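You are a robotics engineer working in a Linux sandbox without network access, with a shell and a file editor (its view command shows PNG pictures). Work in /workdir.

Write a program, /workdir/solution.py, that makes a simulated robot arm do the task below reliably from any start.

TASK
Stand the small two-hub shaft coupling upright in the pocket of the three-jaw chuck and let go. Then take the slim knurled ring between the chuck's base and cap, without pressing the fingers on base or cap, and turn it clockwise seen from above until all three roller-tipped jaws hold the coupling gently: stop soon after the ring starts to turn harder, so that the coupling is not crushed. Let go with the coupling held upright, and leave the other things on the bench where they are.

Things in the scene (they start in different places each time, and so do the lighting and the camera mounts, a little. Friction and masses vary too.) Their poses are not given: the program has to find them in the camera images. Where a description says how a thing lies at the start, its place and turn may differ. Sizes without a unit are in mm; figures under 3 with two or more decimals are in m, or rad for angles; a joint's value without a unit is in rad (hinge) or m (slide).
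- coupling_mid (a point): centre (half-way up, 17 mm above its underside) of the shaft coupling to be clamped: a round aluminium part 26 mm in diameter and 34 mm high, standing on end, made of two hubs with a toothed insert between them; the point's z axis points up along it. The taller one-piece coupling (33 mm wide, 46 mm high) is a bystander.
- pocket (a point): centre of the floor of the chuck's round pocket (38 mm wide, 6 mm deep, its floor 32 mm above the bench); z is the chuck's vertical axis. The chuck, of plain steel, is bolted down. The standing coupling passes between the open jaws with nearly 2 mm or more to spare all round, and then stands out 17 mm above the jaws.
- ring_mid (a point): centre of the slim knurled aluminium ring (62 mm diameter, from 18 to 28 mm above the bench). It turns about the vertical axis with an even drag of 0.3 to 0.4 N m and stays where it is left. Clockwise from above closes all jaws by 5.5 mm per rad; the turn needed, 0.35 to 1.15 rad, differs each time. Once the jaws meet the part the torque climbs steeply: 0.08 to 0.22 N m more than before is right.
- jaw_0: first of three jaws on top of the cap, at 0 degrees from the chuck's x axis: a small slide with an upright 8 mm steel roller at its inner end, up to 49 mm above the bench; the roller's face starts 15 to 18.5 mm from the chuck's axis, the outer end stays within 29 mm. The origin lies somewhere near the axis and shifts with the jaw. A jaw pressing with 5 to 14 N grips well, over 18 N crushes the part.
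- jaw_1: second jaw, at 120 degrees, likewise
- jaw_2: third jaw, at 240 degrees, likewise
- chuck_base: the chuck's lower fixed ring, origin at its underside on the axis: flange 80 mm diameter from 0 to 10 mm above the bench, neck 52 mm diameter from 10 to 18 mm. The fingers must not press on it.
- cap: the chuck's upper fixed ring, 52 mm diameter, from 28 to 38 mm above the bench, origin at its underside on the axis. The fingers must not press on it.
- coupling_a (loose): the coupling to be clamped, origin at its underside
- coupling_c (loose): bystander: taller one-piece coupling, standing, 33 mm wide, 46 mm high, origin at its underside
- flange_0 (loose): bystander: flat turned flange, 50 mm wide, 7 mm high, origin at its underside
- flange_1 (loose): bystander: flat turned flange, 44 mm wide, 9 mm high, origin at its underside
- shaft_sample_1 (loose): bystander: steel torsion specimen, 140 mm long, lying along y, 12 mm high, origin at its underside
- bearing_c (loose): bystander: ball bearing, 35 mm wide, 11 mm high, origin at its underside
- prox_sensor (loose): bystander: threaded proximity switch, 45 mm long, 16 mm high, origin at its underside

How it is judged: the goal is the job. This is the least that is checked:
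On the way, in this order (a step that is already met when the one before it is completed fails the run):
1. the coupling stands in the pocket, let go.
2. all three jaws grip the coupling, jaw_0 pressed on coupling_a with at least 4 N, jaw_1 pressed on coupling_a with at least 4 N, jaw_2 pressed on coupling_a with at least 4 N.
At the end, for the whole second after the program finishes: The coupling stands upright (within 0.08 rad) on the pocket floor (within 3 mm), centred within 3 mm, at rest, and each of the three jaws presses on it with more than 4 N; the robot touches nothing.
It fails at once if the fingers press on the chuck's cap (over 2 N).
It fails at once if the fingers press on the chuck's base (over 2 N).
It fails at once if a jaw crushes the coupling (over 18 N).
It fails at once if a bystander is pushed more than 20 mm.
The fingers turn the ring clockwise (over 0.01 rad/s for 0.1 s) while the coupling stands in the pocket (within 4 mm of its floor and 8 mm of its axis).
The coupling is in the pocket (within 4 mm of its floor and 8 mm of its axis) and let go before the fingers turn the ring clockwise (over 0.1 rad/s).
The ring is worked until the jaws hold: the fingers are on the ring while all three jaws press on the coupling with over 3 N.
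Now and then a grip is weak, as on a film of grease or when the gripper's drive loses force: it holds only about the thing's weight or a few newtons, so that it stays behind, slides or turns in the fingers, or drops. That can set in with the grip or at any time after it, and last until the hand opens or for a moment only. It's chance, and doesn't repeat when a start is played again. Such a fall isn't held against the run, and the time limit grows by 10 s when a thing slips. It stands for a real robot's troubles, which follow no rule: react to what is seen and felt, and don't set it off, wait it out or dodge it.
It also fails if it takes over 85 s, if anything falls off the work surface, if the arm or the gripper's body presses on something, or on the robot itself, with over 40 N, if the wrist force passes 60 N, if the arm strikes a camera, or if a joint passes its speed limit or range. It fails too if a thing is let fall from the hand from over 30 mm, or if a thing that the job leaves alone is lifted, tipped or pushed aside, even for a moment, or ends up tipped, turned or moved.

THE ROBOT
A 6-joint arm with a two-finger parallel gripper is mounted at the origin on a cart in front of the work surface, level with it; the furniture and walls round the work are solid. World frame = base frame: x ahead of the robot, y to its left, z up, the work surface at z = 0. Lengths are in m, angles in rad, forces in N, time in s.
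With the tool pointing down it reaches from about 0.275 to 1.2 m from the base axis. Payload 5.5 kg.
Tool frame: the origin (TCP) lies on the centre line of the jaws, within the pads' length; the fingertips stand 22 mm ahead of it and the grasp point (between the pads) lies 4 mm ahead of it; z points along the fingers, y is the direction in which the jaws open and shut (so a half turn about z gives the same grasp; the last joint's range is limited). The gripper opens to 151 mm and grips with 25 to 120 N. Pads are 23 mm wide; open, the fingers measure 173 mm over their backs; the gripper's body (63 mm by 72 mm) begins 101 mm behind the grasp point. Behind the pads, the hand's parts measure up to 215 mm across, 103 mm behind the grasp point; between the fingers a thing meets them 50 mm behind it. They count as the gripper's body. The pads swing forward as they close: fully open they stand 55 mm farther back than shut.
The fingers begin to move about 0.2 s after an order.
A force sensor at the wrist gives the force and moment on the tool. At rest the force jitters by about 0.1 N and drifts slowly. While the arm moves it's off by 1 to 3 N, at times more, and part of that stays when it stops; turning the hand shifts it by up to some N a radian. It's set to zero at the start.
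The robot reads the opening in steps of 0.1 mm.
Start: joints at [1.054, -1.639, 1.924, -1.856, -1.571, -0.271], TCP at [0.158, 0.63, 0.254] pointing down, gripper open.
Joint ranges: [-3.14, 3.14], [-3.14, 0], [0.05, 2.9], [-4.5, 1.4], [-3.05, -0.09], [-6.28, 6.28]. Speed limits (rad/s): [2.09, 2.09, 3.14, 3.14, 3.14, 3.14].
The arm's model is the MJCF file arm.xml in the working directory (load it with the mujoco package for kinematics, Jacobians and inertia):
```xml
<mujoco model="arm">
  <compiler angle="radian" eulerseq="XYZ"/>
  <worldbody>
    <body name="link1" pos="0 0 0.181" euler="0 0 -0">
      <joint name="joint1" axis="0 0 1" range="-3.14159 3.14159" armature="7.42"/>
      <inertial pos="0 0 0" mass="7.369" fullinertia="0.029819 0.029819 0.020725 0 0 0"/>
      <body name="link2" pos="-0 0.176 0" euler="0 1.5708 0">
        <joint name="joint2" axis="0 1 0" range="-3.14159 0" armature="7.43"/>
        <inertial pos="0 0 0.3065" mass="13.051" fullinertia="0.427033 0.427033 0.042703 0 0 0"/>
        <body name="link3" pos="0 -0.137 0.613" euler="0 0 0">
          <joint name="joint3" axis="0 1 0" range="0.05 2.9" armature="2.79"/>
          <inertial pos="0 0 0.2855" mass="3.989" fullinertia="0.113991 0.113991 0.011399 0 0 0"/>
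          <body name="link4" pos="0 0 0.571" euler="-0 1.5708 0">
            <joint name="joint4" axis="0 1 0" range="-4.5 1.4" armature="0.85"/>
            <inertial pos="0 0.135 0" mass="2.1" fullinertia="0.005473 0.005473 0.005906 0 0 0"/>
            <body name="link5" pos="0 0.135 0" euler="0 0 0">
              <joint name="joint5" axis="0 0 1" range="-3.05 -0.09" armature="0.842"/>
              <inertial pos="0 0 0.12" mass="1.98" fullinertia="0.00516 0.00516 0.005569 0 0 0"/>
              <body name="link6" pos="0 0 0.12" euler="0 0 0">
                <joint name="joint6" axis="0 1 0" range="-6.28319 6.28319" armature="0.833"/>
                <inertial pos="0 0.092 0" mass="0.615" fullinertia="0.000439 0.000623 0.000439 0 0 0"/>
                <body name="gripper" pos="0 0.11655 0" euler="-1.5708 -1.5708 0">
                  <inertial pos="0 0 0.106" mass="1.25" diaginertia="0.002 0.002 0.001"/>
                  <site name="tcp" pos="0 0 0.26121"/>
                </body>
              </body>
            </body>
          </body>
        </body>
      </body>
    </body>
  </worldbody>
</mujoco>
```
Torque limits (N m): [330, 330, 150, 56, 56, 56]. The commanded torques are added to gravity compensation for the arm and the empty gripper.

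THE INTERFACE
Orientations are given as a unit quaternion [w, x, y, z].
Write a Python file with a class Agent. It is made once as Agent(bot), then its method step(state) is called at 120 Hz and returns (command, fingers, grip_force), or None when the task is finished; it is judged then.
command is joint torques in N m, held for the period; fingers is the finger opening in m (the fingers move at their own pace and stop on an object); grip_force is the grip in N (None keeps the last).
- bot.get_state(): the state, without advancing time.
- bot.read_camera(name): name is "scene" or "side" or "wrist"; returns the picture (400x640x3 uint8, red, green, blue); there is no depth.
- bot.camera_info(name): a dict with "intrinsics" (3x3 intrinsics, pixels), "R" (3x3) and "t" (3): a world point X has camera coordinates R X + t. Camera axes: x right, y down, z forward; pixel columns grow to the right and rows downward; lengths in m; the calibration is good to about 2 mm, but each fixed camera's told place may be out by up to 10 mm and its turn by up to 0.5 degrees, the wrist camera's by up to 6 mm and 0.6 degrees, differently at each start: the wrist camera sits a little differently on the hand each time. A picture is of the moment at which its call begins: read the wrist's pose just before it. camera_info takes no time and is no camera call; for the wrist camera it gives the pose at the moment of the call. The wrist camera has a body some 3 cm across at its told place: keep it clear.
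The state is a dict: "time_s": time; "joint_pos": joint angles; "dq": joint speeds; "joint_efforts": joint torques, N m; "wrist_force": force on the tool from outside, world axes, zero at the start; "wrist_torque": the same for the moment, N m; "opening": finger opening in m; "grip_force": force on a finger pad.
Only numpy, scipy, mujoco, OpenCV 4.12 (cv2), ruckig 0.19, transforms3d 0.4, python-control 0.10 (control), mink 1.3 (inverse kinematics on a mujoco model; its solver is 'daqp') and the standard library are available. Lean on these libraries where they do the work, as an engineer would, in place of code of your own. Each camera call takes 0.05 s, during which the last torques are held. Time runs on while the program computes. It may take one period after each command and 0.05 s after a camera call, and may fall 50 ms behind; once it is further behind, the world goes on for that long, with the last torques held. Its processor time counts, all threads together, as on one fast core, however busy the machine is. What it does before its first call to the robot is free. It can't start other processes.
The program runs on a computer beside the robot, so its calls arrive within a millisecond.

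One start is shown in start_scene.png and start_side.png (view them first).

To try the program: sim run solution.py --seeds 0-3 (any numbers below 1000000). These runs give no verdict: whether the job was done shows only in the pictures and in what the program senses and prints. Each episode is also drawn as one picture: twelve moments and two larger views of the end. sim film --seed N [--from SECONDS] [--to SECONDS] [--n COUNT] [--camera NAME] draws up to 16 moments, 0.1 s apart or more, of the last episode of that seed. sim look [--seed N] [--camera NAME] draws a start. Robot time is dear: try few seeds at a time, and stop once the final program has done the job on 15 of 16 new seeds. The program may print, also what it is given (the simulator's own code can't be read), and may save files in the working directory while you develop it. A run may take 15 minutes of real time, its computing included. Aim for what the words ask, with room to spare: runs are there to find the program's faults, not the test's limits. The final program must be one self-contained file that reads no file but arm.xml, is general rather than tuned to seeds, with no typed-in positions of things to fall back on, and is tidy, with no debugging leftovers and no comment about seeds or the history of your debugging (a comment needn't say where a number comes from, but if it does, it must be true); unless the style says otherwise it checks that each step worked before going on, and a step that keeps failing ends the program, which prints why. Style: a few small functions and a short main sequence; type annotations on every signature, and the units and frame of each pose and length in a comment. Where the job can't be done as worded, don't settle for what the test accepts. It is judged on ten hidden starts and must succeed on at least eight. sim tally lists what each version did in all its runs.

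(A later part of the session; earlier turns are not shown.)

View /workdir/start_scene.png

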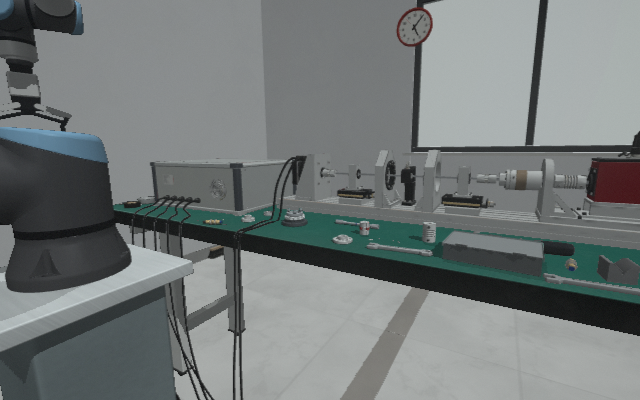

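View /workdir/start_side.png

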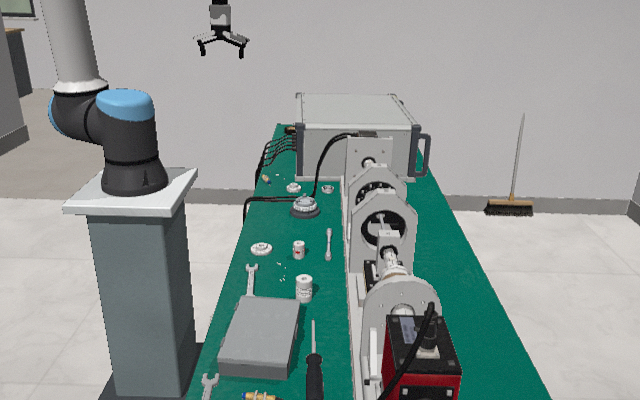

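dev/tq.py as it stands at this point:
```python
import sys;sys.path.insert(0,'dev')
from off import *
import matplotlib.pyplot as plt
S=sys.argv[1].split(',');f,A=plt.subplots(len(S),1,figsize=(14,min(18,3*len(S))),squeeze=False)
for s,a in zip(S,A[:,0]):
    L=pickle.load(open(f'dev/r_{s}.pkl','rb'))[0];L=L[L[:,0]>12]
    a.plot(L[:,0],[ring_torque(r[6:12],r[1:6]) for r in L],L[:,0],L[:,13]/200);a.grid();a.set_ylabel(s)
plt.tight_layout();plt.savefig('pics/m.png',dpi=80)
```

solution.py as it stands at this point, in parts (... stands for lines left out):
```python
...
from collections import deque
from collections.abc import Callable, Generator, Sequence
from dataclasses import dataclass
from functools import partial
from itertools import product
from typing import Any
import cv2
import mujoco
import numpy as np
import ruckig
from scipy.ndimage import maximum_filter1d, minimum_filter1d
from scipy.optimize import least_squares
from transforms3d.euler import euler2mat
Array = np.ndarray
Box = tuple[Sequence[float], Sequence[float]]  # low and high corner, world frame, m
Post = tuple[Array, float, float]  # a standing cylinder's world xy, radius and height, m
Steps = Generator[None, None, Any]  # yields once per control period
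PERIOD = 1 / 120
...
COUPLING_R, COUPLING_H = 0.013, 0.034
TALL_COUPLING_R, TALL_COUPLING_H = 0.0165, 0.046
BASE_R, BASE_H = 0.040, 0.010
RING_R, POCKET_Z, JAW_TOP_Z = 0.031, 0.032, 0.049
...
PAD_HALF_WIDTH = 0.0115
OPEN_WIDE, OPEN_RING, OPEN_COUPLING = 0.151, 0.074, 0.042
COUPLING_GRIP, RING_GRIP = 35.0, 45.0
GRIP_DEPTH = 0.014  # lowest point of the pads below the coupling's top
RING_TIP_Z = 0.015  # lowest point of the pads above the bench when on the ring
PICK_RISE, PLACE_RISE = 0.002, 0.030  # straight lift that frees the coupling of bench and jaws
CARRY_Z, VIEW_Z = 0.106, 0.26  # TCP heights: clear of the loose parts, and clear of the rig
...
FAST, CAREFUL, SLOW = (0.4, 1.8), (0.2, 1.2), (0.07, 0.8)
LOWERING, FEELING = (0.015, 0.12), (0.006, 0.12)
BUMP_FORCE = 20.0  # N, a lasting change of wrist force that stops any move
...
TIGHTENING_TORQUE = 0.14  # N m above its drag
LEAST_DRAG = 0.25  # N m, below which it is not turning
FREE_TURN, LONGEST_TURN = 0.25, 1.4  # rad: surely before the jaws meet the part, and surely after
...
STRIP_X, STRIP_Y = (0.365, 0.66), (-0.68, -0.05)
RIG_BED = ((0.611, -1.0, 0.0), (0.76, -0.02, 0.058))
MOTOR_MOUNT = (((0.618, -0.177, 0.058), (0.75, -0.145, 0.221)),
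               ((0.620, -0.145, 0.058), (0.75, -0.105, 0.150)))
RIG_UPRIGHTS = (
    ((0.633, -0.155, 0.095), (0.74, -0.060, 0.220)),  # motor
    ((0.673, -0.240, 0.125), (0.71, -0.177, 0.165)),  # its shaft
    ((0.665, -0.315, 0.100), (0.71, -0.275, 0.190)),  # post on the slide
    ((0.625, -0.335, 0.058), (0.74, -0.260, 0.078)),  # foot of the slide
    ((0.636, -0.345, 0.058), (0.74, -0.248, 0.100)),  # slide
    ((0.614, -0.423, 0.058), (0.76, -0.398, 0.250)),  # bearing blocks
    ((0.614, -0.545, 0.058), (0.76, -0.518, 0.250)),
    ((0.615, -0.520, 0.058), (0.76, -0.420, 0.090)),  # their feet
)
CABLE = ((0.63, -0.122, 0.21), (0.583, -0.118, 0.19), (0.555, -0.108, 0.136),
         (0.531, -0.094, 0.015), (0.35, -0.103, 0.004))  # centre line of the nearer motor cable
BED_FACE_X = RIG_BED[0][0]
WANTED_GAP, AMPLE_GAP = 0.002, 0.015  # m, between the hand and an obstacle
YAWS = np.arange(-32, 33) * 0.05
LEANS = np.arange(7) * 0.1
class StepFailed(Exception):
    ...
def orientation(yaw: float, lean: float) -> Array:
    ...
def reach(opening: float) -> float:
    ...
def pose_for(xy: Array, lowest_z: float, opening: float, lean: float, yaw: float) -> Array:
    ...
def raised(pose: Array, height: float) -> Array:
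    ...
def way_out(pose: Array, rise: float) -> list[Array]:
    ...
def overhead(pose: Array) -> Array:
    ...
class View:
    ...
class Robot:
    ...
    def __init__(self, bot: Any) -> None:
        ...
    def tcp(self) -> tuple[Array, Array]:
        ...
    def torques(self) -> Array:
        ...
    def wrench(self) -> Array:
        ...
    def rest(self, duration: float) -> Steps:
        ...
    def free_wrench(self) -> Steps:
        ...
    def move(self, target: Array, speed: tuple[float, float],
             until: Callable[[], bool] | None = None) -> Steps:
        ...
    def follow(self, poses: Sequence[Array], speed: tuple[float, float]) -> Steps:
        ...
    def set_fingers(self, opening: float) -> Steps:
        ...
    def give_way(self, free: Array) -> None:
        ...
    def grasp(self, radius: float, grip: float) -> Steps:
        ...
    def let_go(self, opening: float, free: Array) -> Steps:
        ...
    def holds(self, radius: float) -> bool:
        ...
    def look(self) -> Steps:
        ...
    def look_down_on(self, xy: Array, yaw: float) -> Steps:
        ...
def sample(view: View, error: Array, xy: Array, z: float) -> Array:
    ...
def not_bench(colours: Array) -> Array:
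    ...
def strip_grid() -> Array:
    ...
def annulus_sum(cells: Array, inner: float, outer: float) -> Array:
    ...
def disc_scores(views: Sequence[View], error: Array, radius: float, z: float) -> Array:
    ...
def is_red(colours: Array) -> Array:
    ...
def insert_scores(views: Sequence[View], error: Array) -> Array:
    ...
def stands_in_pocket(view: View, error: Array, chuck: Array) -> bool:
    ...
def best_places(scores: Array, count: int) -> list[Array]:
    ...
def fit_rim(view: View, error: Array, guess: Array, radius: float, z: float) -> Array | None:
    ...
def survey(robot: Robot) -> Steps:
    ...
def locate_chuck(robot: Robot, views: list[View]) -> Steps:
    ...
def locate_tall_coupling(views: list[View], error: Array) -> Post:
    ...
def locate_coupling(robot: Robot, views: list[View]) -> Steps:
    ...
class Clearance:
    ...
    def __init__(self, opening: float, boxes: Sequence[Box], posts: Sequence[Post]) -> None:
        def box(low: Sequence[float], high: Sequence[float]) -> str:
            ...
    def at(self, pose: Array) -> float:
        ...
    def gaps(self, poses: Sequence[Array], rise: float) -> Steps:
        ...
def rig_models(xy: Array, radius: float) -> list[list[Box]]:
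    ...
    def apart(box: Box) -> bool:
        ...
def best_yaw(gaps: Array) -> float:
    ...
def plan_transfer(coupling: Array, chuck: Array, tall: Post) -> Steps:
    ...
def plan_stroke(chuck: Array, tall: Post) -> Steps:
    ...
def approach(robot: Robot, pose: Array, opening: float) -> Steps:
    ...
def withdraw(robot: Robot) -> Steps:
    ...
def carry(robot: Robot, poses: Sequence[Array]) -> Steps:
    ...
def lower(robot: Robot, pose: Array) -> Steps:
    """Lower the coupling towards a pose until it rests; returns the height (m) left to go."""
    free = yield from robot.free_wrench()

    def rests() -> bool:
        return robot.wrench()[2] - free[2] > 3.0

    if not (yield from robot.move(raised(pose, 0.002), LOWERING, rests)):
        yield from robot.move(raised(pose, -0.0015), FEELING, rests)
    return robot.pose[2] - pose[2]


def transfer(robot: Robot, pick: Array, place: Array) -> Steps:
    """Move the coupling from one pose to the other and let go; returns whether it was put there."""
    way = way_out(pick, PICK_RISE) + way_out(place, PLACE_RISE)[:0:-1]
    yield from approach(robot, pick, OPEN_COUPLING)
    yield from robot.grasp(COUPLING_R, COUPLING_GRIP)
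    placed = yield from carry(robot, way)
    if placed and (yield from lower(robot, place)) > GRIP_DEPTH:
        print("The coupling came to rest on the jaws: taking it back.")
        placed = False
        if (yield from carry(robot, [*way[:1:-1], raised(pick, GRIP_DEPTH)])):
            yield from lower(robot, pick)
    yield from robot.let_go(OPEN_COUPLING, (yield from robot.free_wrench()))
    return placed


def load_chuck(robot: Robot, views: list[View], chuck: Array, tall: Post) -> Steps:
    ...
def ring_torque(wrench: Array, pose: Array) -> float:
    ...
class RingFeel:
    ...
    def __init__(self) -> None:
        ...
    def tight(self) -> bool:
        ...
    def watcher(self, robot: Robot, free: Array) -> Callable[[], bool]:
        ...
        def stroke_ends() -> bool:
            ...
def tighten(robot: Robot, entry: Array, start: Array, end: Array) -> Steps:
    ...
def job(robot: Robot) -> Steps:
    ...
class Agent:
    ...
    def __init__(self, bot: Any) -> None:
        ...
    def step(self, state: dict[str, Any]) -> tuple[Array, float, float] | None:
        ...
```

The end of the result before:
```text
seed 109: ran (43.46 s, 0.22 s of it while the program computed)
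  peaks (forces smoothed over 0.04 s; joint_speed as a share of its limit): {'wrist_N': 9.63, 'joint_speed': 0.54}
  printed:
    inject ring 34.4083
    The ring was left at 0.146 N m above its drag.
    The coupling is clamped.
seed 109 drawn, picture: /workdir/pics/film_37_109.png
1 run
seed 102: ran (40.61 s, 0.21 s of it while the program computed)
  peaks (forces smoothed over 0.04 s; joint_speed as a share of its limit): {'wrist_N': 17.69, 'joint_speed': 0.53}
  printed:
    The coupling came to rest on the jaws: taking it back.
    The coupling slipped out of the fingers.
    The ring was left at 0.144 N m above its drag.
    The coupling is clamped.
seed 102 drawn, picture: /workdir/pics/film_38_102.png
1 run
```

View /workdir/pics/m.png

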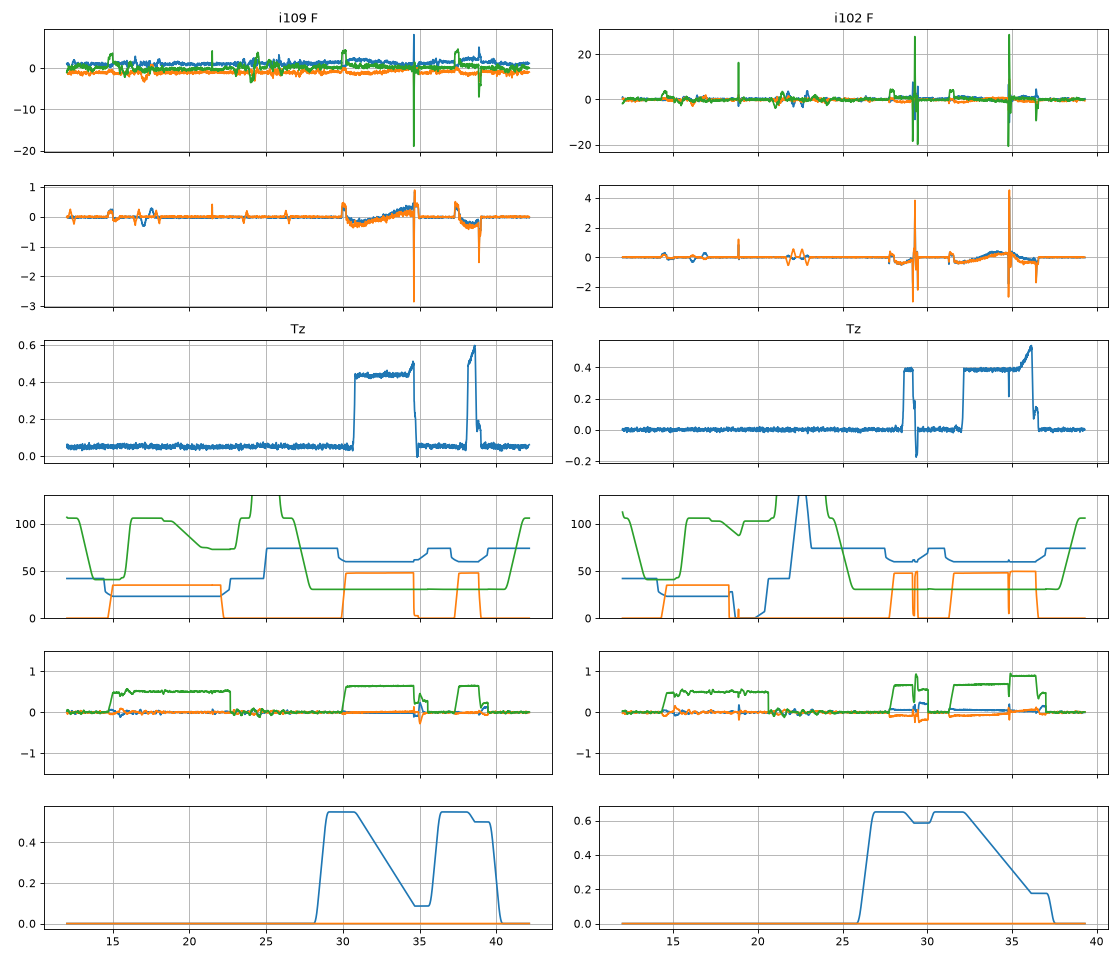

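```bash
cd /workdir; python - <<'E'
s=open('solution.py').read()
s=s.replace("return robot.wrench()[2] - free[2] > 3.0","return robot.wrench()[2] - free[2] > 3.0 or not robot.holds(COUPLING_R)")
s=s.replace("Lower the coupling towards a pose until it rests; returns the height (m) left to go.","Lower the coupling towards a pose until it rests or is lost; returns the height (m) left.")
s=s.replace("The coupling came to rest on the jaws: taking it back.","The coupling was not felt to reach the pocket's floor.")
s=s.replace("            yield from lower(robot, pick)\n","            yield from lower(robot, pick)  # put it back for a fresh grip\n")
open('solution.py','w').write(s)
E
sim run solution.py --seeds 200-215; cat solution.py
```

```text
seed 200: ran (43.62 s, 0.25 s of it while the program computed)
  peaks (forces smoothed over 0.04 s; joint_speed as a share of its limit): {'wrist_N': 6.73, 'joint_speed': 0.54}
  printed:
    The ring was left at 0.142 N m above its drag.
    The coupling is clamped.
seed 201: ran (10.97 s, 0.2 s of it while the program computed)
  peaks (forces smoothed over 0.04 s; joint_speed as a share of its limit): {'wrist_N': 3.02, 'joint_speed': 0.52}
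  printed:
    Stopped: there is no room for the hand to turn the ring.
seed 202: ran (42.65 s, 0.2 s of it while the program computed)
  peaks (forces smoothed over 0.04 s; joint_speed as a share of its limit): {'wrist_N': 6.82, 'joint_speed': 0.54}
  printed:
    The ring was left at 0.140 N m above its drag.
    The coupling is clamped.
seed 203: ran (40.34 s, 0.24 s of it while the program computed)
  peaks (forces smoothed over 0.04 s; joint_speed as a share of its limit): {'wrist_N': 6.59, 'joint_speed': 0.52}
  printed:
    The ring was left at 0.144 N m above its drag.
    The coupling is clamped.
seed 204: ran (39.45 s, 0.28 s of it while the program computed)
  peaks (forces smoothed over 0.04 s; joint_speed as a share of its limit): {'wrist_N': 6.23, 'joint_speed': 0.54}
  printed:
    The ring was left at 0.141 N m above its drag.
    The coupling is clamped.
seed 205: ran (40.37 s, 0.31 s of it while the program computed)
  peaks (forces smoothed over 0.04 s; joint_speed as a share of its limit): {'wrist_N': 5.85, 'joint_speed': 0.53}
  printed:
    The ring was left at 0.141 N m above its drag.
    The coupling is clamped.
seed 206: ran (39.16 s, 0.26 s of it while the program computed)
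  peaks (forces smoothed over 0.04 s; joint_speed as a share of its limit): {'wrist_N': 6.54, 'joint_speed': 0.54}
  printed:
    The ring was left at 0.142 N m above its drag.
    The coupling is clamped.
seed 207: ran (42.57 s, 0.23 s of it while the program computed)
  peaks (forces smoothed over 0.04 s; joint_speed as a share of its limit): {'wrist_N': 5.9, 'joint_speed': 0.54}
  printed:
    The ring was left at 0.142 N m above its drag.
    The coupling is clamped.
seed 208: ran (43.91 s, 0.28 s of it while the program computed)
  peaks (forces smoothed over 0.04 s; joint_speed as a share of its limit): {'wrist_N': 6.43, 'joint_speed': 0.68}
  printed:
    The ring was left at 0.140 N m above its drag.
    The coupling is clamped.
seed 209: ran (38.0 s, 0.28 s of it while the program computed)
  peaks (forces smoothed over 0.04 s; joint_speed as a share of its limit): {'wrist_N': 6.25, 'joint_speed': 0.53}
  printed:
    The ring was left at 0.140 N m above its drag.
    The coupling is clamped.
seed 210: ran (38.33 s, 0.26 s of it while the program computed)
  peaks (forces smoothed over 0.04 s; joint_speed as a share of its limit): {'wrist_N': 6.19, 'joint_speed': 0.53}
  printed:
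    The ring was left at 0.141 N m above its drag.
    The coupling is clamped.
seed 211: ran (38.99 s, 0.24 s of it while the program computed)
  peaks (forces smoothed over 0.04 s; joint_speed as a share of its limit): {'wrist_N': 5.81, 'joint_speed': 0.53}
  printed:
    The ring was left at 0.143 N m above its drag.
    The coupling is clamped.
seed 212: ran (39.79 s, 0.25 s of it while the program computed)
  peaks (forces smoothed over 0.04 s; joint_speed as a share of its limit): {'wrist_N': 6.08, 'joint_speed': 0.54}
  printed:
    The ring was left at 0.141 N m above its drag.
    The coupling is clamped.
seed 213: ran (55.7 s, 0.28 s of it while the program computed)
  peaks (forces smoothed over 0.04 s; joint_speed as a share of its limit): {'wrist_N': 7.75, 'joint_speed': 0.55}
  printed:
    The ring was left at 0.142 N m above its drag.
    The coupling is clamped.
seed 214: ran (41.43 s, 0.23 s of it while the program computed)
  peaks (forces smoothed over 0.04 s; joint_speed as a share of its limit): {'wrist_N': 7.6, 'joint_speed': 0.53}
  printed:
    The ring was left at 0.142 N m above its drag.
    The coupling is clamped.
seed 215: ran (38.64 s, 0.23 s of it while the program computed)
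  peaks (forces smoothed over 0.04 s; joint_speed as a share of its limit): {'wrist_N': 6.84, 'joint_speed': 0.54}
  printed:
    The ring was left at 0.143 N m above its drag.
    The coupling is clamped.
seed 200 drawn, picture: /workdir/pics/film_54_200.png
seed 201 drawn, picture: /workdir/pics/film_54_201.png
seed 202 drawn, picture: /workdir/pics/film_54_202.png
seed 203 drawn, picture: /workdir/pics/film_54_203.png
seed 204 drawn, picture: /workdir/pics/film_54_204.png
seed 205 drawn, picture: /workdir/pics/film_54_205.png
seed 206 drawn, picture: /workdir/pics/film_54_206.png
seed 207 drawn, picture: /workdir/pics/film_54_207.png
seed 208 drawn, picture: /workdir/pics/film_54_208.png
seed 209 drawn, picture: /workdir/pics/film_54_209.png
seed 210 drawn, picture: /workdir/pics/film_54_210.png
seed 211 drawn, picture: /workdir/pics/film_54_211.png
seed 212 drawn, picture: /workdir/pics/film_54_212.png
seed 213 drawn, picture: /workdir/pics/film_54_213.png
seed 214 drawn, picture: /workdir/pics/film_54_214.png
seed 215 drawn, picture: /workdir/pics/film_54_215.png
16 run
"""Stand the two-hub coupling in the three-jaw chuck and tighten the ring by feel.

Units are m, rad, s, N and N m; positions are in the world frame unless a comment says otherwise.
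A *pose* is [x, y, z, yaw, lean] of the TCP. At yaw = lean = 0 the hand points down, opens along
world y and has its camera on the robot's side. Yaw turns it about world z; lean tips its top
towards the camera's side, about the direction in which the fingers open.
"""
from collections import deque
from collections.abc import Callable, Generator, Sequence
from dataclasses import dataclass
from functools import partial
from itertools import product
from typing import Any

import cv2
import mujoco
import numpy as np
import ruckig
from scipy.ndimage import maximum_filter1d, minimum_filter1d
from scipy.optimize import least_squares
from transforms3d.euler import euler2mat

Array = np.ndarray
Box = tuple[Sequence[float], Sequence[float]]  # low and high corner, world frame, m
Post = tuple[Array, float, float]  # a standing cylinder's world xy, radius and height, m
Steps = Generator[None, None, Any]  # yields once per control period
PERIOD = 1 / 120

# The parts: radii and heights above the bench, m.
COUPLING_R, COUPLING_H = 0.013, 0.034
TALL_COUPLING_R, TALL_COUPLING_H = 0.0165, 0.046
BASE_R, BASE_H = 0.040, 0.010
RING_R, POCKET_Z, JAW_TOP_Z = 0.031, 0.032, 0.049

# The hand: lengths and openings in m, grips in N.
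PAD_HALF_WIDTH = 0.0115
OPEN_WIDE, OPEN_RING, OPEN_COUPLING = 0.151, 0.074, 0.042
COUPLING_GRIP, RING_GRIP = 35.0, 45.0
GRIP_DEPTH = 0.014  # lowest point of the pads below the coupling's top
RING_TIP_Z = 0.015  # lowest point of the pads above the bench when on the ring
PICK_RISE, PLACE_RISE = 0.002, 0.030  # straight lift that frees the coupling of bench and jaws
CARRY_Z, VIEW_Z = 0.106, 0.26  # TCP heights: clear of the loose parts, and clear of the rig

# Speeds, as (m/s, rad/s).
FAST, CAREFUL, SLOW = (0.4, 1.8), (0.2, 1.2), (0.07, 0.8)
LOWERING, FEELING = (0.015, 0.12), (0.006, 0.12)
BUMP_FORCE = 20.0  # N, a lasting change of wrist force that stops any move

# The ring.
TIGHTENING_TORQUE = 0.14  # N m above its drag
LEAST_DRAG = 0.25  # N m, below which it is not turning
FREE_TURN, LONGEST_TURN = 0.25, 1.4  # rad: surely before the jaws meet the part, and surely after

# The fixed furniture, world frame, m. The parts are looked for on the strip in front of the rig.
STRIP_X, STRIP_Y = (0.365, 0.66), (-0.68, -0.05)
RIG_BED = ((0.611, -1.0, 0.0), (0.76, -0.02, 0.058))
MOTOR_MOUNT = (((0.618, -0.177, 0.058), (0.75, -0.145, 0.221)),
               ((0.620, -0.145, 0.058), (0.75, -0.105, 0.150)))
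RIG_UPRIGHTS = (
    ((0.633, -0.155, 0.095), (0.74, -0.060, 0.220)),  # motor
    ((0.673, -0.240, 0.125), (0.71, -0.177, 0.165)),  # its shaft
    ((0.665, -0.315, 0.100), (0.71, -0.275, 0.190)),  # post on the slide
    ((0.625, -0.335, 0.058), (0.74, -0.260, 0.078)),  # foot of the slide
    ((0.636, -0.345, 0.058), (0.74, -0.248, 0.100)),  # slide
    ((0.614, -0.423, 0.058), (0.76, -0.398, 0.250)),  # bearing blocks
    ((0.614, -0.545, 0.058), (0.76, -0.518, 0.250)),
    ((0.615, -0.520, 0.058), (0.76, -0.420, 0.090)),  # their feet
)
CABLE = ((0.63, -0.122, 0.21), (0.583, -0.118, 0.19), (0.555, -0.108, 0.136),
         (0.531, -0.094, 0.015), (0.35, -0.103, 0.004))  # centre line of the nearer motor cable
BED_FACE_X = RIG_BED[0][0]
WANTED_GAP, AMPLE_GAP = 0.002, 0.015  # m, between the hand and an obstacle
YAWS = np.arange(-32, 33) * 0.05
LEANS = np.arange(7) * 0.1


class StepFailed(Exception):
    """A step cannot be completed; the message says why."""


# ---------------------------------------------------------------- geometry

def orientation(yaw: float, lean: float) -> Array:
    """Rotation from the tool frame to the world frame."""
    return euler2mat(0.0, np.pi - lean, yaw)


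def reach(opening: float) -> float:
    """How far (m) the fingertips stand ahead of the TCP at an opening (m)."""
    link = 0.080  # m, radius on which the pads swing back as they open
    return 0.022 - link + np.sqrt(link**2 - (opening / 2 + 0.0005)**2)


def pose_for(xy: Array, lowest_z: float, opening: float, lean: float, yaw: float) -> Array:
    """Pose that centres the fingertips on xy with their lowest corner at lowest_z (world, m)."""
    tip = np.r_[xy, lowest_z + PAD_HALF_WIDTH * abs(np.sin(lean))]
    return np.r_[tip - reach(opening) * orientation(yaw, lean)[:, 2], yaw, lean]


def raised(pose: Array, height: float) -> Array:
    """The pose moved up by height (m)."""
    return pose + [0, 0, height, 0, 0]


def way_out(pose: Array, rise: float) -> list[Array]:
    """Poses from a working pose: up by rise (m), back along the hand, then away from the rig."""
    lifted = raised(pose, rise)
    axis = orientation(*pose[3:])[:, 2]
    backed = lifted + np.r_[axis * (CARRY_Z - lifted[2]) / axis[2], 0, 0]
    return [pose, lifted, backed, np.r_[min(backed[0], BED_FACE_X - 0.06), backed[1:]]]


def overhead(pose: Array) -> Array:
    """The pose at the height where the hand clears everything."""
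    return raised(pose, VIEW_Z - pose[2])


# ---------------------------------------------------------------- the robot

@dataclass
class View:
    """A wrist picture and where it was taken from."""
    image: Array  # RGB
    projection: Array  # 3x3, from world directions to homogeneous pixels
    centre: Array  # told place of the camera, world frame, m
    hand: Array  # rotation from the tool frame to the world frame


class Robot:
    """Cartesian computed-torque servo with motion, gripper and camera primitives."""

    def __init__(self, bot: Any) -> None:
        self.model = mujoco.MjModel.from_xml_path("arm.xml")
        self.model.opt.gravity[:] = 0  # the robot compensates for gravity itself
        self.data = mujoco.MjData(self.model)
        self.bot = bot
        self.state = bot.get_state()
        position, rotation = self.tcp()
        # Counting the first yaw as positive leaves the last joint mid-range over the bench.
        yaw = np.arctan2(-rotation[1, 0], -rotation[0, 0]) % (2 * np.pi)
        self.pose = np.r_[position, yaw, 0.0]  # the servo's reference and its derivatives
        self.rate, self.acceleration = np.zeros(5), np.zeros(5)
        self.give = np.zeros(3)  # m, world frame: shift of the reference that yields to contact
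        self.error_sum = np.zeros(6)
        self.opening, self.grip = OPEN_WIDE, COUPLING_GRIP
        self.camera_error = np.zeros(3)  # m, tool frame: told minus effective camera place

    def tcp(self) -> tuple[Array, Array]:
        """Measured position (m) and rotation of the TCP in the world frame."""
        self.data.qpos[:], self.data.qvel[:] = self.state["joint_pos"], self.state["dq"]
        mujoco.mj_forward(self.model, self.data)
        return self.data.site_xpos[0].copy(), self.data.site_xmat[0].reshape(3, 3).copy()

    def torques(self) -> Array:
        """Joint torques (N m, on top of gravity compensation) that track the reference."""
        position, rotation = self.tcp()
        jacobian, jacobian_rate = np.zeros((6, 6)), np.zeros((6, 6))
        mujoco.mj_jacSite(self.model, self.data, jacobian[:3], jacobian[3:], 0)
        mujoco.mj_jacDot(self.model, self.data, jacobian_rate[:3], jacobian_rate[3:],
                         position, self.model.site_bodyid[0])
        wanted = orientation(*self.pose[3:])
        to_twist = np.zeros((6, 5))
        to_twist[:3, :3], to_twist[5, 3], to_twist[3:, 4] = np.eye(3), 1.0, -wanted[:, 1]
        error = np.r_[self.pose[:3] + self.give - position,
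                      np.cross(rotation.T, wanted.T).sum(axis=0) / 2]
        self.error_sum += error * PERIOD
        bandwidth, speeds = 30.0, self.data.qvel  # rad/s
        demand = (to_twist @ self.acceleration - jacobian_rate @ speeds
                  + bandwidth**2 * (error + 6.0 * self.error_sum)
                  + 1.6 * bandwidth * (to_twist @ self.rate - jacobian @ speeds))
        torques = np.zeros(6)
        mujoco.mj_mulM(self.model, self.data, torques, np.linalg.solve(jacobian, demand))
        return torques + self.data.qfrc_bias

    def wrench(self) -> Array:
        """Wrist force (N) and moment (N m), world axes."""
        return np.r_[self.state["wrist_force"], self.state["wrist_torque"]]

    def rest(self, duration: float) -> Steps:
        """Hold still for duration (s); returns the mean wrench."""
        end, readings = self.state["time_s"] + duration, []
        while self.state["time_s"] < end:
            yield
            readings.append(self.wrench())
        return np.mean(readings, axis=0)

    def free_wrench(self) -> Steps:
        """Settle, then return the wrench from which contact is counted."""
        yield from self.rest(0.1)
        return (yield from self.rest(0.2))

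    def move(self, target: Array, speed: tuple[float, float],
             until: Callable[[], bool] | None = None) -> Steps:
        """Go straight to a pose; returns True if until() ended the move early."""
        if np.allclose(target, self.pose, rtol=0, atol=1e-6):
            return False
        request, path = ruckig.InputParameter(5), ruckig.Trajectory(5)
        limits = np.repeat(speed, (3, 2))
        request.current_position, request.target_position = self.pose, target
        request.max_velocity, request.max_acceleration, request.max_jerk = limits, 4 * limits, 30 * limits
        request.synchronization = ruckig.Synchronization.Phase
        ruckig.Ruckig(5).calculate(request, path)
        force_before, pushes, stopped = self.wrench()[:3], deque([0.0], maxlen=4), False
        for time in np.arange(PERIOD, path.duration + PERIOD, PERIOD):
            self.pose, self.rate, self.acceleration = map(np.array, path.at_time(time))
            yield
            pushes.append(np.linalg.norm(self.wrench()[:3] - force_before))
< truncated lines 304-462 >
...0005) > 0.6 * in_sight else None


def survey(robot: Robot) -> Steps:
    """Return Views of the whole strip."""
    views = []
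    for share in (0.25, 0.75):
        xy = np.array([STRIP_X[0] + 0.08, STRIP_Y[1] + share * (STRIP_Y[0] - STRIP_Y[1])])
        views.append((yield from robot.look_down_on(xy, 0.0)))
    return views


def locate_chuck(robot: Robot, views: list[View]) -> Steps:
    """Return the chuck's axis (world xy, m) and calibrate the camera on it.

    The camera's error reverses with a half turn of the hand, so the mean of two such sightings
    is free of it and half their difference is the error.
    """
    none = np.zeros(3)
    for guess in best_places(disc_scores(views, none, BASE_R, BASE_H), 2):
        first = yield from robot.look_down_on(guess, np.pi / 2)
        second = yield from robot.look_down_on(guess, -np.pi / 2)
        seen = [fit_rim(view, none, guess, BASE_R, BASE_H) for view in (first, second)]
        if seen[0] is not None and seen[1] is not None:
            robot.camera_error = first.hand.T @ np.r_[(seen[0] - seen[1]) / 2, 0]
            return (seen[0] + seen[1]) / 2
    raise StepFailed("the chuck was not found")


def locate_tall_coupling(views: list[View], error: Array) -> Post:
    """The only bystander that stands higher than the fingertips go."""
    xy = best_places(disc_scores(views, error, TALL_COUPLING_R, TALL_COUPLING_H), 1)[0]
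    return xy, TALL_COUPLING_R + 0.003, TALL_COUPLING_H


def locate_coupling(robot: Robot, views: list[View]) -> Steps:
    """Return the axis (world xy, m) of the coupling standing on the bench."""
    error = robot.camera_error
    scores = disc_scores(views, error, COUPLING_R, COUPLING_H) + insert_scores(views, error)
    for guess in best_places(scores, 3):
        view = yield from robot.look_down_on(guess, -np.pi / 2)
        if (xy := fit_rim(view, error, guess, COUPLING_R, COUPLING_H)) is not None:
            return xy
    raise StepFailed("the coupling was not found standing on the bench")


# ---------------------------------------------------------------- keeping clear

class Clearance:
    """Distance between a box model of the hand and what stands round the work."""

    def __init__(self, opening: float, boxes: Sequence[Box], posts: Sequence[Post]) -> None:
        def box(low: Sequence[float], high: Sequence[float]) -> str:
            middle, half = np.add(high, low) / 2, abs(np.subtract(high, low)) / 2
            return '<geom type="box" pos="{} {} {}" size="{} {} {}"/>'.format(*middle, *half)

        # The rig goes in as meshes, since box-to-box contacts misjudge gaps.
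        corners = [" ".join(map(str, np.ravel(list(product(*zip(low, high)))))) for low, high in boxes]
        meshes = [f'<mesh name="rig{i}" vertex="{points}"/>' for i, points in enumerate(corners)]
        world = [f'<geom type="mesh" mesh="rig{i}"/>' for i in range(len(boxes))]
        world += ['<geom type="capsule" size="0.004" fromto="{} {} {} {} {} {}"/>'.format(*a, *b)
                  for a, b in zip(CABLE, CABLE[1:])]
        world += [f'<geom type="cylinder" pos="{x} {y} 0" size="{r} {h}"/>' for (x, y), r, h in posts]
        # The hand, tool frame, m: body, camera, then each finger's pad, knuckle and link.
        pad, tip = opening / 2, reach(opening)
        hand = [box((-0.032, -0.04, -0.3), (0.032, 0.04, -0.097)),
                box((0.065, -0.005, -0.225), (0.113, 0.043, -0.177))]
        for side in (-1, 1):
            hand += [box((-0.0115, side * pad, tip - 0.032), (0.0115, side * (pad + 0.011), tip)),
                     box((-0.013, side * pad, tip - 0.06), (0.013, side * (pad + 0.026), tip - 0.032)),
                     f'<geom type="box" size="0.021 0.012" '
                     f'fromto="0 {side * 0.024} -0.125 0 {side * (pad + 0.024)} {tip - 0.057}"/>']
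        self.model = mujoco.MjModel.from_xml_string(
            f'<mujoco><default><default class="hand"><geom margin="{AMPLE_GAP}"/></default></default>'
            f'<asset>{"".join(meshes)}</asset><worldbody>{"".join(world)}'
            f'<body childclass="hand"><freejoint/>{"".join(hand)}</body></worldbody></mujoco>')
        self.data = mujoco.MjData(self.model)

    def at(self, pose: Array) -> float:
        """The gap (m, at most AMPLE_GAP) at a pose."""
        self.data.qpos[:3] = pose[:3]
        mujoco.mju_mat2Quat(self.data.qpos[3:], orientation(*pose[3:]).ravel())
        mujoco.mj_kinematics(self.model, self.data)
        mujoco.mj_collision(self.model, self.data)
        return self.data.contact.dist.min(initial=AMPLE_GAP)

    def gaps(self, poses: Sequence[Array], rise: float) -> Steps:
        """Return for each working pose the least gap (m) on its way out and up."""
        gaps = []
        for pose in poses:
            way = way_out(pose, rise)
            way.append(overhead(way[-1]))
            gaps.append(min(self.at(between) for a, b in zip(way, way[1:]) for between in
                            np.linspace(a, b, 1 + int(np.linalg.norm(b - a) / 0.02), endpoint=False)))
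            if len(gaps) % 8 == 0:
                yield
        return np.array(gaps)


def rig_models(xy: Array, radius: float) -> list[list[Box]]:
    """The sets of rig boxes to keep clear of round a part (world xy and radius, m), strictest first.

    A part can start sunk into the rig's bed, even under the motor mount. These two are drawn but
    offer no resistance, so where they cover the part they are left to the force guard.
    """
    def apart(box: Box) -> bool:
        return np.linalg.norm(xy - np.clip(xy, box[0][:2], box[1][:2])) > radius + WANTED_GAP

    bed = [RIG_BED] if apart(RIG_BED) else []
    return [[*bed, *RIG_UPRIGHTS, *mount] for mount in (MOTOR_MOUNT, filter(apart, MOTOR_MOUNT))]


def best_yaw(gaps: Array) -> float:
    """Of the YAWS with enough room (gaps in m), a roomy one near zero."""
    return YAWS[np.argmax(np.where(gaps >= WANTED_GAP, gaps - 0.005 * abs(YAWS), -np.inf))]


def plan_transfer(coupling: Array, chuck: Array, tall: Post) -> Steps:
    """Return the pick and place poses for these axes (world xy, m), leaning no more than needed."""
    sites = ((coupling, 0.0, PICK_RISE), (chuck, POCKET_Z, PLACE_RISE))
    for at_pick, at_place in zip(rig_models(coupling, COUPLING_R), rig_models(chuck, BASE_R)):
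        rooms = (Clearance(OPEN_COUPLING, at_pick, [tall, (chuck, RING_R, JAW_TOP_Z)]),
                 Clearance(OPEN_COUPLING, at_place, [tall]))
        for lean in LEANS:
            chosen = []
            for room, (xy, floor, rise) in zip(rooms, sites):
                pose = partial(pose_for, xy, floor + COUPLING_H - GRIP_DEPTH, 2 * COUPLING_R, lean)
                gaps = yield from room.gaps([pose(yaw) for yaw in YAWS], rise)
                if gaps.max() >= WANTED_GAP:
                    chosen.append(pose(best_yaw(gaps)))
            if len(chosen) == 2:
                return chosen
    raise StepFailed("there is no room for the hand to move the coupling into the chuck")


def plan_stroke(chuck: Array, tall: Post) -> Steps:
    """Return poses on the ring (axis in world xy, m): to come and go by, and a stroke's two ends."""
    for boxes in rig_models(chuck, BASE_R):
        room = Clearance(OPEN_RING, boxes, [tall])
        for lean in LEANS:
            pose = partial(pose_for, chuck, RING_TIP_Z, 2 * RING_R, lean)
            coming = yield from room.gaps([pose(yaw) for yaw in YAWS], 0.0)
            turning = [room.at(pose(yaw)) for yaw in YAWS]
            for width in range(27, 4, -2):
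                least = minimum_filter1d(turning, width, mode="constant", cval=-1.0)
                least = np.minimum(least, maximum_filter1d(coming, width))
                if least.max() >= WANTED_GAP:
                    middle, half = best_yaw(least), (YAWS[width - 1] - YAWS[0]) / 2
                    entry = best_yaw(np.where(abs(YAWS - middle) < half + 0.01, coming, -1.0))
                    return pose(entry), pose(middle + half), pose(middle - half)
    raise StepFailed("there is no room for the hand to turn the ring")


# ---------------------------------------------------------------- the job

def approach(robot: Robot, pose: Array, opening: float) -> Steps:
    """Come down from overhead to a working pose with the fingers at an opening (m)."""
    _, _, backed, outer = way_out(pose, 0.0)
    robot.opening = opening
    yield from robot.move(overhead(outer), FAST)
    yield from robot.set_fingers(opening)
    yield from robot.follow([outer, backed], CAREFUL)
    yield from robot.move(pose, SLOW)


def withdraw(robot: Robot) -> Steps:
    """Take the empty hand back overhead."""
    way = way_out(robot.pose, 0.0)
    yield from robot.follow(way, CAREFUL)
    yield from robot.move(overhead(way[-1]), FAST)


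def carry(robot: Robot, poses: Sequence[Array]) -> Steps:
    """Take the coupling through the poses; returns whether it is still in the fingers."""
    for pose in poses:
        yield from robot.move(pose, CAREFUL)
        if not robot.holds(COUPLING_R):
            print("The coupling slipped out of the fingers.")
            return False
    return True


def lower(robot: Robot, pose: Array) -> Steps:
    """Lower the coupling towards a pose until it rests or is lost; returns the height (m) left."""
    free = yield from robot.free_wrench()

    def rests() -> bool:
        return robot.wrench()[2] - free[2] > 3.0 or not robot.holds(COUPLING_R)

    if not (yield from robot.move(raised(pose, 0.002), LOWERING, rests)):
        yield from robot.move(raised(pose, -0.0015), FEELING, rests)
    return robot.pose[2] - pose[2]


def transfer(robot: Robot, pick: Array, place: Array) -> Steps:
    """Move the coupling from one pose to the other and let go; returns whether it was put there."""
    way = way_out(pick, PICK_RISE) + way_out(place, PLACE_RISE)[:0:-1]
    yield from approach(robot, pick, OPEN_COUPLING)
    yield from robot.grasp(COUPLING_R, COUPLING_GRIP)
    placed = yield from carry(robot, way)
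    if placed and (yield from lower(robot, place)) > GRIP_DEPTH:
        print("The coupling was not felt to reach the pocket's floor.")
        placed = False
        if (yield from carry(robot, [*way[:1:-1], raised(pick, GRIP_DEPTH)])):
            yield from lower(robot, pick)  # put it back for a fresh grip
    yield from robot.let_go(OPEN_COUPLING, (yield from robot.free_wrench()))
    return placed


def load_chuck(robot: Robot, views: list[View], chuck: Array, tall: Post) -> Steps:
    """Stand the coupling in the pocket of the chuck (world xy, m), ending overhead."""
    for _ in range(3):
        coupling = yield from locate_coupling(robot, views)
        pick, place = yield from plan_transfer(coupling, chuck, tall)
        if (yield from transfer(robot, pick, place)):
            view = yield from robot.look()
            yield from withdraw(robot)
        else:  # it may still have dropped into the pocket
            yield from withdraw(robot)
            view = yield from robot.look_down_on(chuck - [0.17, 0.0], 0.0)
        if stands_in_pocket(view, robot.camera_error, chuck):
            return
        views = yield from survey(robot)
    raise StepFailed("the coupling could not be stood in the pocket")


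def ring_torque(wrench: Array, pose: Array) -> float:
    """Torque (N m) about world z, from the moment about the hand's axis at this pose.

    Neither the hand's weight nor a force at the fingertips has a moment about that axis.
    """
    axis = orientation(*pose[3:])[:, 2]
    return wrench[3:] @ axis / axis[2]


class RingFeel:
    """Follows the ring's torque (N m) over all strokes, and learns its drag at the start."""

    def __init__(self) -> None:
        self.turning: list[float] = []  # one torque for each period in which the ring turned
        self.rise = 0.0  # the latest torque above the drag

    def tight(self) -> bool:
        """Whether the ring turns hard enough for the jaws to hold."""
        return self.rise > TIGHTENING_TORQUE

    def watcher(self, robot: Robot, free: Array) -> Callable[[], bool]:
        """A test for each period of one stroke: true once the ring is tight or the fingers slip."""
        recent, first_yaw, zero = deque(maxlen=13), robot.pose[3], ring_torque(free, robot.pose)
        free_periods = int(FREE_TURN / (FEELING[1] * PERIOD))

        def stroke_ends() -> bool:
            robot.give_way(free)
            recent.append(ring_torque(robot.wrench(), robot.pose) - zero)
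            torque = np.median(recent)
            if torque < LEAST_DRAG:
                return first_yaw - robot.pose[3] > 0.06
            self.turning.append(torque)
            if len(self.turning) > free_periods:
                self.rise = torque - np.median(self.turning[:free_periods])
            return self.tight()

        return stroke_ends


def tighten(robot: Robot, entry: Array, start: Array, end: Array) -> Steps:
    """Turn the ring in strokes from the start pose to the end pose until it gets harder."""
    yield from approach(robot, entry, OPEN_RING)
    feel = RingFeel()
    for _ in range(int(LONGEST_TURN / (start[3] - end[3])) + 4):
        yield from robot.move(start, SLOW)
        free = yield from robot.grasp(RING_R, RING_GRIP)
        if robot.holds(RING_R):
            yield from robot.move(end, FEELING, feel.watcher(robot, free))
        yield from robot.let_go(OPEN_RING, free)
        if feel.tight():
            break
    yield from robot.follow(way_out(entry, 0.0)[:3], SLOW)
    if not feel.tight():
        raise StepFailed("the ring never turned harder, so the jaws do not hold the coupling")
    print(f"The ring was left at {feel.rise:.3f} N m above its drag.")


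def job(robot: Robot) -> Steps:
    """The main sequence."""
    views = yield from survey(robot)
    chuck = yield from locate_chuck(robot, views)
    tall = locate_tall_coupling(views, robot.camera_error)
    ring_poses = yield from plan_stroke(chuck, tall)
    yield from load_chuck(robot, views, chuck, tall)
    yield from tighten(robot, *ring_poses)
    if not stands_in_pocket((yield from robot.look()), robot.camera_error, chuck):
        raise StepFailed("the ring is tight but the coupling is not seen upright in the chuck")
    print("The coupling is clamped.")


class Agent:
    """Advances the job by one control period per call."""

    def __init__(self, bot: Any) -> None:
        cv2.setNumThreads(1)
        self.robot = Robot(bot)
        self.steps = job(self.robot)

    def step(self, state: dict[str, Any]) -> tuple[Array, float, float] | None:
        """Return (joint torques in N m, opening in m, grip in N), or None at the end."""
        self.robot.state = state
        try:
            next(self.steps)
        except StopIteration:
            return None
        except StepFailed as reason:
            print(f"Stopped: {reason}.")
            return None
        return self.robot.torques(), self.robot.opening, self.robot.grip
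```

```bash
cd /workdir; python -c "
import cv2,numpy as np
I=[cv2.putText(cv2.resize(cv2.imread(f'pics/film_54_{s}.png')[790:960,180:350],(380,380),interpolation=2),str(s),(3,20),0,.7,(0,255,255),2) for s in range(200,216)]
cv2.imwrite('pics/m.png',np.vstack([np.hstack(I[4*k:4*k+4]) for k in range(4)]))"; sim tally | tail -8
```

View /workdir/pics/m.png

View /workdir/pics/film_54_201.png

```text
version 26, dev/t_107.py: 1 runs, on seeds 107; peak wrist force 6 N, highest fall 0 mm, largest shift of a thing to be left alone 0 mm
version 27, dev/t_108.py: 1 runs, on seeds 108; peak wrist force 6 N, highest fall 0 mm, largest shift of a thing to be left alone 0 mm
version 28, dev/t_109.py: 1 runs, on seeds 109; peak wrist force 6 N, highest fall 0 mm, largest shift of a thing to be left alone 0 mm
version 29, dev/t_i.py: 1 runs, on seeds 100; peak wrist force 9 N, highest fall 0 mm, largest shift of a thing to be left alone 0 mm
version 30, dev/t_i.py: 1 runs, on seeds 109; peak wrist force 10 N, highest fall 1 mm, largest shift of a thing to be left alone 0 mm
version 31, dev/t_i.py: 1 runs, on seeds 109; peak wrist force 10 N, highest fall 0 mm, largest shift of a thing to be left alone 0 mm
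version 32, dev/t_i.py: 1 runs, on seeds 102; peak wrist force 18 N, highest fall 14 mm, largest shift of a thing to be left alone 0 mm
version 33, solution.py as it stands: 16 runs, on seeds 200-215; peak wrist force 8 N, highest fall 0 mm, largest shift of a thing to be left alone 0 mm
```

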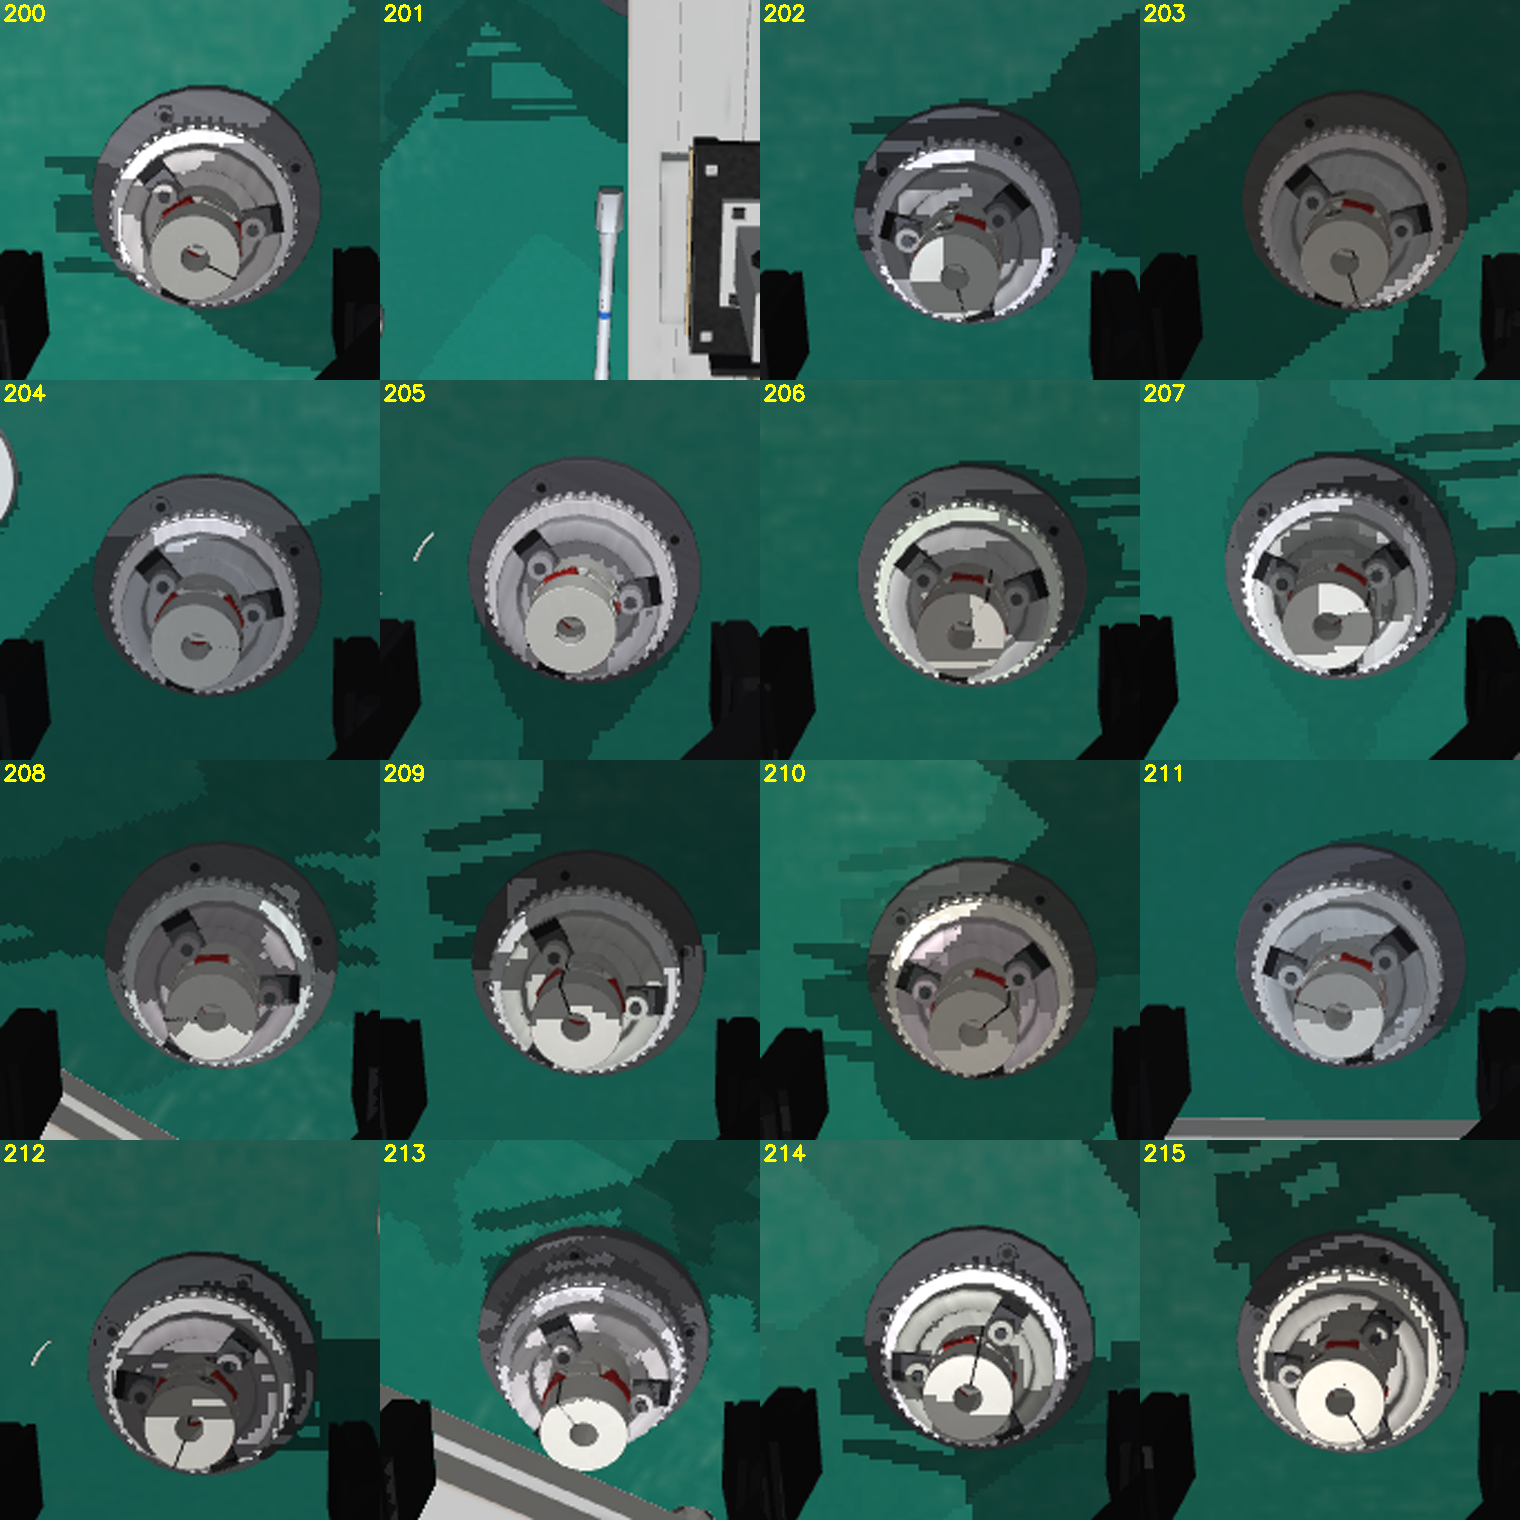

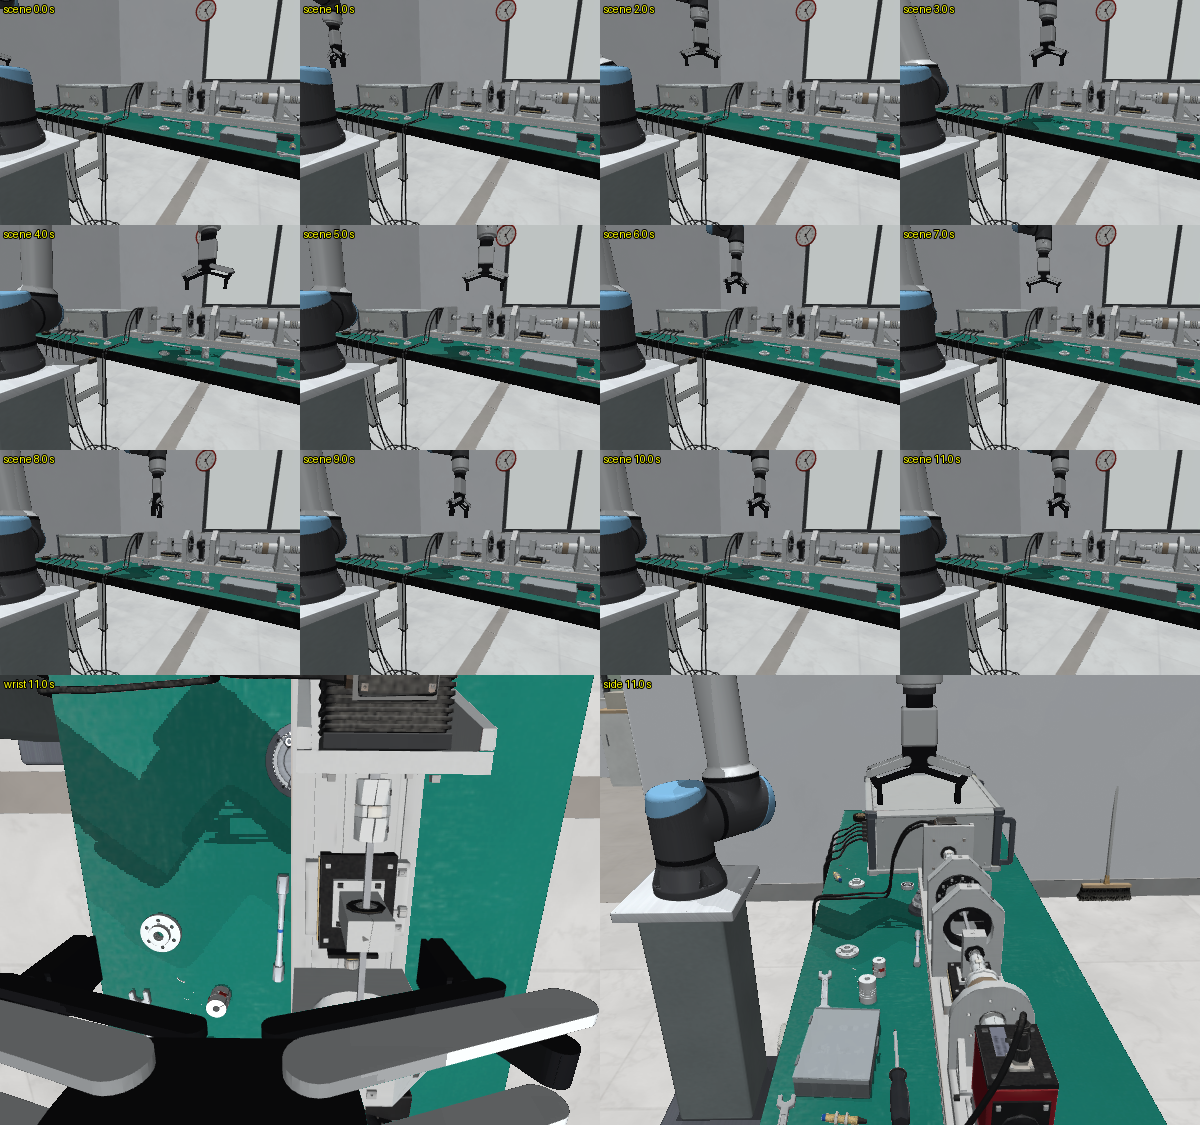

